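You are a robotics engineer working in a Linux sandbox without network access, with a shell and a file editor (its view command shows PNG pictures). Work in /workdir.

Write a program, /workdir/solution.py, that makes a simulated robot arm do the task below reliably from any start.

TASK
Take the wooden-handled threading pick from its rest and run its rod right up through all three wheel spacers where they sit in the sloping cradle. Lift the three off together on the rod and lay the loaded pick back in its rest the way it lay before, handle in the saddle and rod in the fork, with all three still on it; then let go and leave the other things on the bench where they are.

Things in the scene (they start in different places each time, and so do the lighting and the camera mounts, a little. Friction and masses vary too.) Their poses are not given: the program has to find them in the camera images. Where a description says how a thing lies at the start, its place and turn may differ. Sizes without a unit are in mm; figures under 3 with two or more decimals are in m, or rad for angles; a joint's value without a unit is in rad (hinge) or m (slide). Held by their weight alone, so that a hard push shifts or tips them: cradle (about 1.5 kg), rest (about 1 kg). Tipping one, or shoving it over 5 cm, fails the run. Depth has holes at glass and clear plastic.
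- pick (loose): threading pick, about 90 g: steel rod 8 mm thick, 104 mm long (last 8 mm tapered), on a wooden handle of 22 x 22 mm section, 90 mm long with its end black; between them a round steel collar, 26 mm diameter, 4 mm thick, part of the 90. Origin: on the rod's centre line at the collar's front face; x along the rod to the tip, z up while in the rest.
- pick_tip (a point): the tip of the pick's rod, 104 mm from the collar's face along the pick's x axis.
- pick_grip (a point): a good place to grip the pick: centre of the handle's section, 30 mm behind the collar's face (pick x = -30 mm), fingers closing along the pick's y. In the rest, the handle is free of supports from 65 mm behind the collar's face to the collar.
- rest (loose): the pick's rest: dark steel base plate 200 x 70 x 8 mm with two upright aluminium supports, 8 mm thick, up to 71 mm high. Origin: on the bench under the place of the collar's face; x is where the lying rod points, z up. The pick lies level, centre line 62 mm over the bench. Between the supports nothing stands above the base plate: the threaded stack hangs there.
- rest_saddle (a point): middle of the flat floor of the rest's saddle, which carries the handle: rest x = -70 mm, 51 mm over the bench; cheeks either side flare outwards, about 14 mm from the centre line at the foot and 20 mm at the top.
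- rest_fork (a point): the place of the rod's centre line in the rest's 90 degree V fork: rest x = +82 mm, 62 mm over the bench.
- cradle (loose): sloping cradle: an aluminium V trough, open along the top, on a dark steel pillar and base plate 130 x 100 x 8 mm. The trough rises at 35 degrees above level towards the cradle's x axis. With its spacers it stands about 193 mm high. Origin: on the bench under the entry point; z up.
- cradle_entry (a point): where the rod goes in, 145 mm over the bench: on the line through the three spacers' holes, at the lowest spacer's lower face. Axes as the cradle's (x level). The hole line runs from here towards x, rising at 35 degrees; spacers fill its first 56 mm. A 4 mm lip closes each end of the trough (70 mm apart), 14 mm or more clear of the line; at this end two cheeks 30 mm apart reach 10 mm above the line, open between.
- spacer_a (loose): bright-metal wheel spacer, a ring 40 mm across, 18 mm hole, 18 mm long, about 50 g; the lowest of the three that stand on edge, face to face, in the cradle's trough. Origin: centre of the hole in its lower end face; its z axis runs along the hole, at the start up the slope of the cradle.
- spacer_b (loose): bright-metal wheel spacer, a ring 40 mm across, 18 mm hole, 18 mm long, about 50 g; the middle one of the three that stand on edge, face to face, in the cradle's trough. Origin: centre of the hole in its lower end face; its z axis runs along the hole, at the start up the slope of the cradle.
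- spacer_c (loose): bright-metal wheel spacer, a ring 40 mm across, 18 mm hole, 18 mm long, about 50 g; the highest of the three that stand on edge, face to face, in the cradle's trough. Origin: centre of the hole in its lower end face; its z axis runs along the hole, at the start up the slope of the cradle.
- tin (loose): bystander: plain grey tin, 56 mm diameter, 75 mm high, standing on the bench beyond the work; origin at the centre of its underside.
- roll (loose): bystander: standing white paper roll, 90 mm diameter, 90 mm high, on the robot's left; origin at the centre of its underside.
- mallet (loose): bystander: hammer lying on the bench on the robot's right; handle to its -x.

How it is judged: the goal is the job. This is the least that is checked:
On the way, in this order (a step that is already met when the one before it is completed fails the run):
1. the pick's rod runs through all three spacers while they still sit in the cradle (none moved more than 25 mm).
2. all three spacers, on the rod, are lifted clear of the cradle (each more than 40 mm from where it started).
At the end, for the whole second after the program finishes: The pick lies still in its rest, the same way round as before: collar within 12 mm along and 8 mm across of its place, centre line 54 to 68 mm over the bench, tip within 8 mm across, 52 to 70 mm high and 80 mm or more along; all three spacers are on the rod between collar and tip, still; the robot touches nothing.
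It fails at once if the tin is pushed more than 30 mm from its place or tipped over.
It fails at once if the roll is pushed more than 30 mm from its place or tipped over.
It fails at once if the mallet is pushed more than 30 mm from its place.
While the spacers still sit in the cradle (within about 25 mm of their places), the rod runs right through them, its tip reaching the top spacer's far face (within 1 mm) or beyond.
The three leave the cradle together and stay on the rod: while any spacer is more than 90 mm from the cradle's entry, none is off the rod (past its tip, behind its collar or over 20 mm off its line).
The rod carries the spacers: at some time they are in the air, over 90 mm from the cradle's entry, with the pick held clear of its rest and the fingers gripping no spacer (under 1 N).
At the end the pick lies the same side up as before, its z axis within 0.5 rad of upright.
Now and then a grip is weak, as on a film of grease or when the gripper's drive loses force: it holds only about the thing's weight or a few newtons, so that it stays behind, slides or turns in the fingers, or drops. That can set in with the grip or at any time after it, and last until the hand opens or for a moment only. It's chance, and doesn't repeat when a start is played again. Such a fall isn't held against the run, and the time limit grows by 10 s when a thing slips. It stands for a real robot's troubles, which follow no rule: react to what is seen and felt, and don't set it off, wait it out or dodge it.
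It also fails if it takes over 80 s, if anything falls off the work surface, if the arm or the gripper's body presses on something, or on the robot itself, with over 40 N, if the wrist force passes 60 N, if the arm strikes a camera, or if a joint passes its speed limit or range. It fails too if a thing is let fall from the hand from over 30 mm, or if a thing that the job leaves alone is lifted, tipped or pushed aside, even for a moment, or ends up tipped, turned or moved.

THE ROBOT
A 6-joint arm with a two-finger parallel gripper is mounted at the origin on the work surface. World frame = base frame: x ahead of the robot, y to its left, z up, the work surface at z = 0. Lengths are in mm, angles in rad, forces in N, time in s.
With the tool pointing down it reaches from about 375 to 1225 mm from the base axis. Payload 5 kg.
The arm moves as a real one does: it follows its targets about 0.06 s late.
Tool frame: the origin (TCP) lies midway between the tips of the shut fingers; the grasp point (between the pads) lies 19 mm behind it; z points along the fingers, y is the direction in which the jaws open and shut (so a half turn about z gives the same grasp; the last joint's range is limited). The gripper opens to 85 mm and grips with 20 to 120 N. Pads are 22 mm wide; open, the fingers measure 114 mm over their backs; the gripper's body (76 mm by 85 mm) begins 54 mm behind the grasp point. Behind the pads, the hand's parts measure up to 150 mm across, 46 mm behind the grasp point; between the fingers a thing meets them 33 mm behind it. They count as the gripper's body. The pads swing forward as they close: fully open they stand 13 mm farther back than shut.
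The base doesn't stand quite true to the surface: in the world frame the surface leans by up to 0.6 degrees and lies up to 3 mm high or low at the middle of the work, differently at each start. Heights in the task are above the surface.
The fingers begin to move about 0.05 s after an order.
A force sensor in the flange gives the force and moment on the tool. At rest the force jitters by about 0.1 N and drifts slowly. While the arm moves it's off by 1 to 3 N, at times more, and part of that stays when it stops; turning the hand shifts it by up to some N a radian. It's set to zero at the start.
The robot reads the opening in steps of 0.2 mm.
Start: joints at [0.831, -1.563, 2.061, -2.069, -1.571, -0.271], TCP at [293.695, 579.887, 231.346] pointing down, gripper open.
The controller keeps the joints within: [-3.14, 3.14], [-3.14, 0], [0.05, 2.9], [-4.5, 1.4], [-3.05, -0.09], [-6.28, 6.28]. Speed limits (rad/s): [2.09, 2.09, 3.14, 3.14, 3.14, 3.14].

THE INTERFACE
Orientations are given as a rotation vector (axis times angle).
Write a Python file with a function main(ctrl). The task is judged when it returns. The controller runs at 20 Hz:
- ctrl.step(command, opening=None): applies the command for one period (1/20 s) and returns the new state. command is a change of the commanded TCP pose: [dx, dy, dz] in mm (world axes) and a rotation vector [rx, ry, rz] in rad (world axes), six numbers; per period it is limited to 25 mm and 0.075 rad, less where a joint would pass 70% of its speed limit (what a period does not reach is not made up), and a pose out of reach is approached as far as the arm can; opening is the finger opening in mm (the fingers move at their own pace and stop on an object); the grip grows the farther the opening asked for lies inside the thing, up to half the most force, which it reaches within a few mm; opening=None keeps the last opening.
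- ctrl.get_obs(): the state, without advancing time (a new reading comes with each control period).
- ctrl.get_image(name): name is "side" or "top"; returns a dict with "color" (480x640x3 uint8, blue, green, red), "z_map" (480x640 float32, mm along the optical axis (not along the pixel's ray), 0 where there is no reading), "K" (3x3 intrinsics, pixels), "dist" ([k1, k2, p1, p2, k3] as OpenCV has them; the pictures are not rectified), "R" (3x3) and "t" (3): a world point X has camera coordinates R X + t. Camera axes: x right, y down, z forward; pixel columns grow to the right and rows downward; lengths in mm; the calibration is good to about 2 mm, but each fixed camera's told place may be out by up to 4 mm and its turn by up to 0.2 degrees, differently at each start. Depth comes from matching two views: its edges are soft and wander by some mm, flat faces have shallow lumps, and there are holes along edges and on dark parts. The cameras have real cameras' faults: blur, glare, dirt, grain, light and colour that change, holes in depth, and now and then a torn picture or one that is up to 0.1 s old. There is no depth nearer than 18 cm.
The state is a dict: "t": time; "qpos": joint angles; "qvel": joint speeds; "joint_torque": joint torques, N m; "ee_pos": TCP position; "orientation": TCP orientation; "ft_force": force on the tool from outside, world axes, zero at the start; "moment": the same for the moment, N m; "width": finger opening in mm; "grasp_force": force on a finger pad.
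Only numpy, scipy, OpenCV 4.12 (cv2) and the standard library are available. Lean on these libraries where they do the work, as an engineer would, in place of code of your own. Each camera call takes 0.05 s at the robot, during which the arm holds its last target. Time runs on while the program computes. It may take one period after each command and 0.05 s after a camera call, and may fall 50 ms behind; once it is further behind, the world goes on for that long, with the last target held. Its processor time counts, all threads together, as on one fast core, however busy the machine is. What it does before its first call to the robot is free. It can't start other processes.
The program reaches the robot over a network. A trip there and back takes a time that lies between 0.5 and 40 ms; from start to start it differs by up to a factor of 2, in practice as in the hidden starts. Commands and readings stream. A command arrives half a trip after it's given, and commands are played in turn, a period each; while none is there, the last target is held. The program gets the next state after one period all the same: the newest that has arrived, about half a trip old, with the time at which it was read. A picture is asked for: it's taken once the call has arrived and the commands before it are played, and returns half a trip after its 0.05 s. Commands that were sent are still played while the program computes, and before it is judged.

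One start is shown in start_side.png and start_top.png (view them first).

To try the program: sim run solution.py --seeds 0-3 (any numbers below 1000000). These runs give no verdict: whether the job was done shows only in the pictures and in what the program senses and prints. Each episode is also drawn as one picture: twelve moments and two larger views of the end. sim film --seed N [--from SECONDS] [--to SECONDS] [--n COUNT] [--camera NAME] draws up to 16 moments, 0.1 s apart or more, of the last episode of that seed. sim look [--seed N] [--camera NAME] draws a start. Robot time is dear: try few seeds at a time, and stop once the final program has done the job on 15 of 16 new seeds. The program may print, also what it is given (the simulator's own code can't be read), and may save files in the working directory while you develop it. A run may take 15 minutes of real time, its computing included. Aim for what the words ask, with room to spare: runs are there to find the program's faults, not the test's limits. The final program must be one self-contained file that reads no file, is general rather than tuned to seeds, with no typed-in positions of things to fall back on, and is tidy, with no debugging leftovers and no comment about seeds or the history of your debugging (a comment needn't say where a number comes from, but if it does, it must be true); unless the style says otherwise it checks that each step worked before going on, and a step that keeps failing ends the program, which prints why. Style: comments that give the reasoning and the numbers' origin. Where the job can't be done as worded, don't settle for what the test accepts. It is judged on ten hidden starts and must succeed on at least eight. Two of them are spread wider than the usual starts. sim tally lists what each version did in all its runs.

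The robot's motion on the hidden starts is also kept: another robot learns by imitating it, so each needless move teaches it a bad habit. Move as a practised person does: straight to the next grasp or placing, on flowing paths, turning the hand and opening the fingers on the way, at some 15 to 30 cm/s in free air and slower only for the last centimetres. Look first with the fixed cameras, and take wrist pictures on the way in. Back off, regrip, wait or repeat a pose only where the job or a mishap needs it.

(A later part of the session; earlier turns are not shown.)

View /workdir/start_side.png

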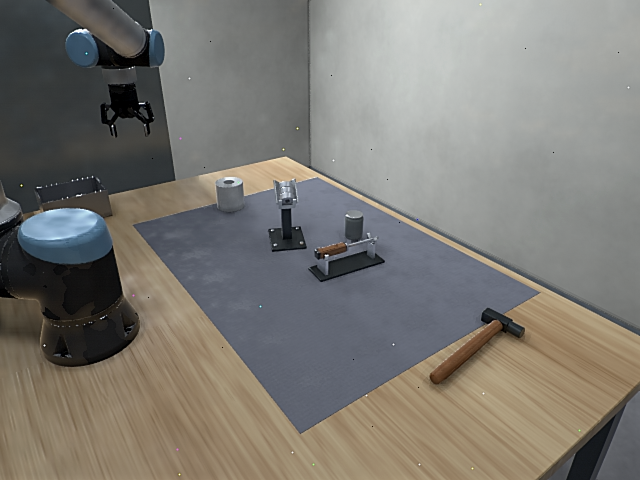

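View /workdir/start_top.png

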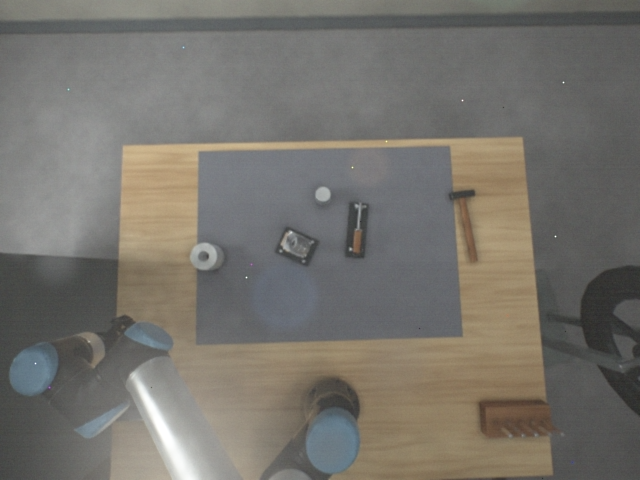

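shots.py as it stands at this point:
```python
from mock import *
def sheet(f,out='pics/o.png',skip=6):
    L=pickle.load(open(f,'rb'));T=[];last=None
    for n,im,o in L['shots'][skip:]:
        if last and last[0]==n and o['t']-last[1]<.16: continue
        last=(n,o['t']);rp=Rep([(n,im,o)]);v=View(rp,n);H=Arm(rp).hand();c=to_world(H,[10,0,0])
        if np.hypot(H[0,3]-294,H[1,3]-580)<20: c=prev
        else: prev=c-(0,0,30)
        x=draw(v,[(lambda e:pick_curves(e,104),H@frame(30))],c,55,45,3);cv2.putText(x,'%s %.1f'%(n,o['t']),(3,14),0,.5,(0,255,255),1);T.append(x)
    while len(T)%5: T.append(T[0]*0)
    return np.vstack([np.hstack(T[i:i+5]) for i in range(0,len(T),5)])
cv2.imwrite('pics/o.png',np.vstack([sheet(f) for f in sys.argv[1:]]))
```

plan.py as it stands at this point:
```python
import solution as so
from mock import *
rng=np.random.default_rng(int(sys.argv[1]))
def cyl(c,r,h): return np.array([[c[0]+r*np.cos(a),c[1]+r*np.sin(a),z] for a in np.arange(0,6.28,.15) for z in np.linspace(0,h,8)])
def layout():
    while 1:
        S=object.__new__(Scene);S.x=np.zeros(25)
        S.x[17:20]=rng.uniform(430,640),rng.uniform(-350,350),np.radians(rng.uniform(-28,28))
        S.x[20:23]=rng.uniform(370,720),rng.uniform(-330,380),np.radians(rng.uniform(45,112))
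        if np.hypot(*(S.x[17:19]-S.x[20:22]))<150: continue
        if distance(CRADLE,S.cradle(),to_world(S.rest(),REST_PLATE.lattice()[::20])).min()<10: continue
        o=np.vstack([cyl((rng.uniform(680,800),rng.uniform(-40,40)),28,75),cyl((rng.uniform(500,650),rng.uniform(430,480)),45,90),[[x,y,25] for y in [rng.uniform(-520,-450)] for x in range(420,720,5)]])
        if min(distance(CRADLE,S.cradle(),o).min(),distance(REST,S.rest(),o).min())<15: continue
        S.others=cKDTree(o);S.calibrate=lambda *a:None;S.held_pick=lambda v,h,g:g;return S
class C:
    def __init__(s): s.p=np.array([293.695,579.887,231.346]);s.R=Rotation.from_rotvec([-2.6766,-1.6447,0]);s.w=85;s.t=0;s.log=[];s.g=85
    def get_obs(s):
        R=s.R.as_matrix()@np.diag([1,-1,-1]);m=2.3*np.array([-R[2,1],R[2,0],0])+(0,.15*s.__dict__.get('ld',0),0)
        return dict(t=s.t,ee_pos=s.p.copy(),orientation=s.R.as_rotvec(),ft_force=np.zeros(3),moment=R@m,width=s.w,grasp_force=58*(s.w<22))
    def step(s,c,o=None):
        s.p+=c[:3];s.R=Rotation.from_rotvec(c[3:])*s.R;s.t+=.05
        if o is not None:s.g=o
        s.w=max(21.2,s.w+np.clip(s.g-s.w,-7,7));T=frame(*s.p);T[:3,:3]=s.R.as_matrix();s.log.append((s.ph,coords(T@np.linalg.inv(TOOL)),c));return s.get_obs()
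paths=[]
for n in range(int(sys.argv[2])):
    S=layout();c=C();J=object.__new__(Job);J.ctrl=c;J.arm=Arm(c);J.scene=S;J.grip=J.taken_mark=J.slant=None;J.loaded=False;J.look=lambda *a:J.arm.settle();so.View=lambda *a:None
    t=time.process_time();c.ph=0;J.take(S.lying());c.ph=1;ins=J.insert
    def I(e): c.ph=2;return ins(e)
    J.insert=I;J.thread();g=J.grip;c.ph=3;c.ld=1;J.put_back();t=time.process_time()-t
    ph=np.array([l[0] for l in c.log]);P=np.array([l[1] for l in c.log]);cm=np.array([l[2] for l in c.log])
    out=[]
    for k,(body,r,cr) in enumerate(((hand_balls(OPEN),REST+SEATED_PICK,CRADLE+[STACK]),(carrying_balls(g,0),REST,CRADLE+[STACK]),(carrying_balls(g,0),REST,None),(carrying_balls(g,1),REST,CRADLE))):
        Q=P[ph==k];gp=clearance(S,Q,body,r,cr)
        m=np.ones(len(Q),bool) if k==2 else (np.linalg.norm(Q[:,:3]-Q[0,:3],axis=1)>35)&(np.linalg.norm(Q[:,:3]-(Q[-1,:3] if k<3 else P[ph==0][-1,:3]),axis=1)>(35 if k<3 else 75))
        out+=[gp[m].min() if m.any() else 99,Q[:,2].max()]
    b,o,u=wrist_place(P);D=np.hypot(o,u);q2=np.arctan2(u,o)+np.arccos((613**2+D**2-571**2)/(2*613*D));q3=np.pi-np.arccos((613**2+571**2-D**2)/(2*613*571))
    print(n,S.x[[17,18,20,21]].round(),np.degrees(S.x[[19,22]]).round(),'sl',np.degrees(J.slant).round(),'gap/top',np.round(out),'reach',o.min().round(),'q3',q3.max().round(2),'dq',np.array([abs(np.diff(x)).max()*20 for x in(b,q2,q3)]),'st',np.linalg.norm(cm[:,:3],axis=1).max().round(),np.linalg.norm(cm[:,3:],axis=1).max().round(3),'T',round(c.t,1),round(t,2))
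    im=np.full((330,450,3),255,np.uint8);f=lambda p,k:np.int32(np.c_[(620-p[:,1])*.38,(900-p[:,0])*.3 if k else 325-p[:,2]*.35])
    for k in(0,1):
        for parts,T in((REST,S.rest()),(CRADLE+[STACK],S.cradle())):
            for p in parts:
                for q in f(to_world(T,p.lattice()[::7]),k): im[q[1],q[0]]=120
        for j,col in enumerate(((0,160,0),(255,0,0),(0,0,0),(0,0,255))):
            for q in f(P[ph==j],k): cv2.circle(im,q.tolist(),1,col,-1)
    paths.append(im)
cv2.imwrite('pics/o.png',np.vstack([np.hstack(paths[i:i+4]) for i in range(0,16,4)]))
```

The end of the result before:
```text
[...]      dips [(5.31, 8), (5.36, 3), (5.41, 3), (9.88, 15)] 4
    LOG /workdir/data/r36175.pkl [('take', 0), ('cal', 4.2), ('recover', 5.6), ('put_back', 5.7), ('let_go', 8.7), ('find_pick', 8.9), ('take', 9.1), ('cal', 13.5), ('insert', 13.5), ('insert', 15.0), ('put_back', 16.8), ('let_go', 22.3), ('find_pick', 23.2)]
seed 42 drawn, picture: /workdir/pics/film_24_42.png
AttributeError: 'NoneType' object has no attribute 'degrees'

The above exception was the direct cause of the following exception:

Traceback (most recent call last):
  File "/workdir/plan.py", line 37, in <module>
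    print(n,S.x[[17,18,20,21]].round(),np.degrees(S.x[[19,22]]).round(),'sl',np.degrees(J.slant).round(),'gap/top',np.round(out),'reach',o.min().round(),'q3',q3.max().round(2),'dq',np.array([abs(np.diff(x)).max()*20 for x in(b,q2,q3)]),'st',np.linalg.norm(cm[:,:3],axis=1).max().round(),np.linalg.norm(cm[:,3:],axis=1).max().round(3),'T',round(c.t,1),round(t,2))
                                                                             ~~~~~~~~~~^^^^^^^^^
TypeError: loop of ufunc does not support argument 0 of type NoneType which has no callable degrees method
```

```bash
cd /workdir; sed -i 's/frame(30)/frame(22)/' shots.py; sed -i 's/np.degrees(J.slant)/np.degrees(choose_slant(S,g))/' plan.py; python3 shots.py data/r17920.pkl data/r4860.pkl; python3 - <<'E'
import pickle,numpy as np
from scipy.spatial.transform import Rotation as Ro
np.set_printoptions(suppress=True,precision=2,linewidth=220)
O=pickle.load(open('/workdir/data/r4860.pkl','rb'))['obs']
for o in O:
    if 24.5<o['t']<26.9:
        R=Ro.from_rotvec(o['orientation']).as_matrix()@np.diag([1,-1,-1]);print(round(o['t'],2),o['ee_pos'],o['cmd'][:3],o['cmd'][3:]*57,o['ft_force'],o['moment']@R-2.3*np.r_[-R[2,1],R[2,0],0])
E
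```

View /workdir/pics/o.png

```text
24.55 [ 611.74 -165.26  102.85] [-0.03 -0.76 -9.62] [0.21 0.09 0.81] [-1.31 -1.6   0.94] [ 0.02  0.22 -0.  ]
24.6 [ 612.18 -167.23   92.23] [-0.48  0.56 -8.19] [0.14 0.06 0.54] [ 2.26 -4.16  5.72] [-0.6  -0.75 -0.32]
24.65 [ 612.39 -168.     83.03] [-0.77  1.45 -6.48] [0.08 0.04 0.32] [ 4.42 -3.91  4.36] [-1.   -0.83 -0.45]
24.7 [ 611.94 -167.43   75.15] [-0.86  1.84 -4.69] [0.04 0.02 0.15] [ 3.88 -5.59  3.81] [-0.66 -0.1  -0.34]
24.75 [ 611.14 -166.05   68.94] [-0.69  1.53 -2.89] [0.01 0.01 0.05] [ 3.04 -3.39  2.3 ] [-0.65 -0.09 -0.33]
24.8 [ 610.04 -164.2    64.35] [-0.34  0.78 -1.19] [0.   0.   0.01] [-0.04 -4.2   2.2 ] [ 0.36 -0.27  0.14]
24.85 [ 609.24 -162.62   61.57] [-0.26  0.59 -0.9 ] [0.   0.   0.01] [ 0.07 -1.73 -2.17] [0.12 0.5  0.04]
24.9 [ 608.72 -161.68   60.12] [0. 0. 0.] [0. 0. 0.] [ 0.7  -2.53 -1.38] [0.12 0.5  0.03]
24.95 [ 608.52 -161.19   59.46] [0. 0. 0.] [0. 0. 0.] [ 0.08 -2.41 -1.31] [0.11 0.49 0.04]
25.0 [ 608.52 -161.15   59.39] [0. 0. 0.] [0. 0. 0.] [ 0.05 -2.77 -1.35] [0.15 0.48 0.03]
25.34 [ 608.64 -161.25   59.54] [-0.33  0.93  0.54] [ 0. -0.  0.] [ 0.17 -2.46 -1.65] [0.17 0.53 0.05]
25.39 [ 608.53 -161.02   59.68] [-0.33  1.22  0.62] [ 0. -0.  0.] [ 1.   -4.49 -3.  ] [0.18 1.15 0.07]
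25.44 [ 608.29 -160.25   60.15] [-0.39  2.01  0.91] [ 0. -0.  0.] [-1.13 -2.83 -1.37] [0.55 0.37 0.27]
25.49 [ 607.84 -158.75   60.81] [-0.36  2.02  0.89] [ 0. -0.  0.] [-1.32 -2.92 -2.48] [0.62 0.47 0.27]
25.54 [ 607.42 -156.84   61.66] [-0.51  1.94  0.98] [ 0. -0.  0.] [-0.85 -3.08 -1.81] [0.54 0.63 0.25]
25.59 [ 607.02 -154.82   62.58] [-0.72  1.81  1.11] [ 0. -0.  0.] [-0.51 -2.73 -2.44] [0.46 0.65 0.21]
25.64 [ 606.48 -152.92   63.62] [-0.77  1.77  1.14] [0. 0. 0.] [ 0.67 -4.65 -3.64] [0.21 1.31 0.06]
25.69 [ 605.84 -151.11   64.75] [-0.77  1.77  1.14] [0. 0. 0.] [-1.56 -2.3  -1.91] [0.45 0.49 0.19]
25.74 [ 605.05 -149.29   65.87] [-0.77  1.77  1.14] [ 0.  0. -0.] [-1.18 -2.81 -1.92] [0.4  0.49 0.17]
25.79 [ 604.29 -147.52   67.03] [ 0.4  -0.91 -0.59] [-0. -0.  0.] [-1.03 -2.47 -1.6 ] [0.38 0.46 0.15]
25.84 [ 603.87 -146.49   67.7 ] [ 0.64 -1.49 -0.95] [-0. -0.  0.] [-1.13 -1.63 -1.17] [0.41 0.22 0.15]
25.89 [ 604.11 -147.18   67.33] [ 1.26 -2.9  -1.86] [-0. -0.  0.] [-1.76 -0.98 -1.56] [0.47 0.05 0.19]
25.94 [ 604.87 -148.87   66.18] [ 1.56 -3.59 -2.31] [-0. -0.  0.] [-2.41  0.07 -0.47] [ 0.52 -0.01  0.21]
25.99 [ 606.12 -151.76   64.33] [ 1.26 -2.9  -1.86] [-0. -0.  0.] [-2.9  -0.71  0.55] [ 0.55 -0.05  0.22]
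26.04 [ 607.57 -155.05   62.18] [ 0.64 -1.49 -0.95] [0. 0. 0.] [-0.77 -1.43 -1.2 ] [0.07 0.25 0.01]
26.09 [ 608.75 -157.72   60.46] [ 0.4  -0.91 -0.59] [0. 0. 0.] [ 0.03 -1.51 -1.01] [0.03 0.21 0.01]
26.14 [ 609.44 -159.31   59.42] [0. 0. 0.] [0. 0. 0.] [-0.58 -1.01 -0.21] [ 0.04  0.15 -0.02]
26.19 [ 609.74 -160.05   58.91] [0. 0. 0.] [0. 0. 0.] [-0.48 -1.51 -1.31] [ 0.05  0.14 -0.  ]
26.24 [ 609.81 -160.17   58.84] [0. 0. 0.] [0. 0. 0.] [-0.35 -0.81 -0.55] [ 0.03  0.07 -0.01]
26.29 [ 609.82 -160.15   58.87] [-0.32  0.74  0.77] [0. 0. 0.] [-0.37 -0.83 -0.72] [0.04 0.07 0.  ]
26.34 [ 609.73 -159.82   59.1 ] [-0.29  0.67  1.17] [0. 0. 0.] [ 0.08 -0.91 -1.43] [0.03 0.14 0.  ]
26.39 [ 609.42 -159.23   59.84] [-0.3   0.71  2.07] [0. 0. 0.] [-0.51 -1.47 -1.54] [0.05 0.13 0.  ]
26.44 [ 609.08 -158.56   61.19] [-0.24  0.57  2.13] [0. 0. 0.] [-0.47 -1.39 -2.07] [ 0.05  0.11 -0.01]
26.49 [ 608.79 -157.88   63.13] [-0.31  0.74  2.06] [0. 0. 0.] [-0.05 -1.28 -1.78] [0.02 0.08 0.  ]
26.54 [ 608.56 -157.28   65.27] [-0.54  1.26  1.71] [0. 0. 0.] [-0.42 -1.9  -1.76] [0.07 0.35 0.01]
26.59 [ 608.25 -156.5    67.29] [-0.75  1.74  1.15] [0. 0. 0.] [-0.65 -2.77 -2.73] [0.38 0.61 0.17]
26.64 [ 607.76 -155.3    68.94] [-0.76  1.76  1.13] [0. 0. 0.] [ 0.26 -4.13 -2.25] [0.2  0.68 0.07]
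26.69 [ 607.03 -153.63   70.2 ] [-0.76  1.76  1.13] [0. 0. 0.] [-0.71 -3.39 -0.9 ] [0.46 0.4  0.18]
26.74 [ 606.22 -151.85   71.33] [ 0.36 -0.84 -0.54] [0. 0. 0.] [-0.25 -3.01 -0.92] [0.52 0.42 0.21]
26.79 [ 605.79 -150.81   71.99] [ 0.59 -1.36 -0.87] [0. 0. 0.] [-1.62 -1.86 -0.48] [0.52 0.15 0.22]
26.84 [ 605.98 -151.4    71.65] [ 1.15 -2.65 -1.7 ] [0. 0. 0.] [-2.39 -1.17 -0.48] [ 0.62 -0.06  0.27]
26.89 [ 606.64 -152.9    70.58] [ 1.45 -3.35 -2.15] [0. 0. 0.] [-1.9  -0.94 -0.47] [ 0.58 -0.1   0.25]
```

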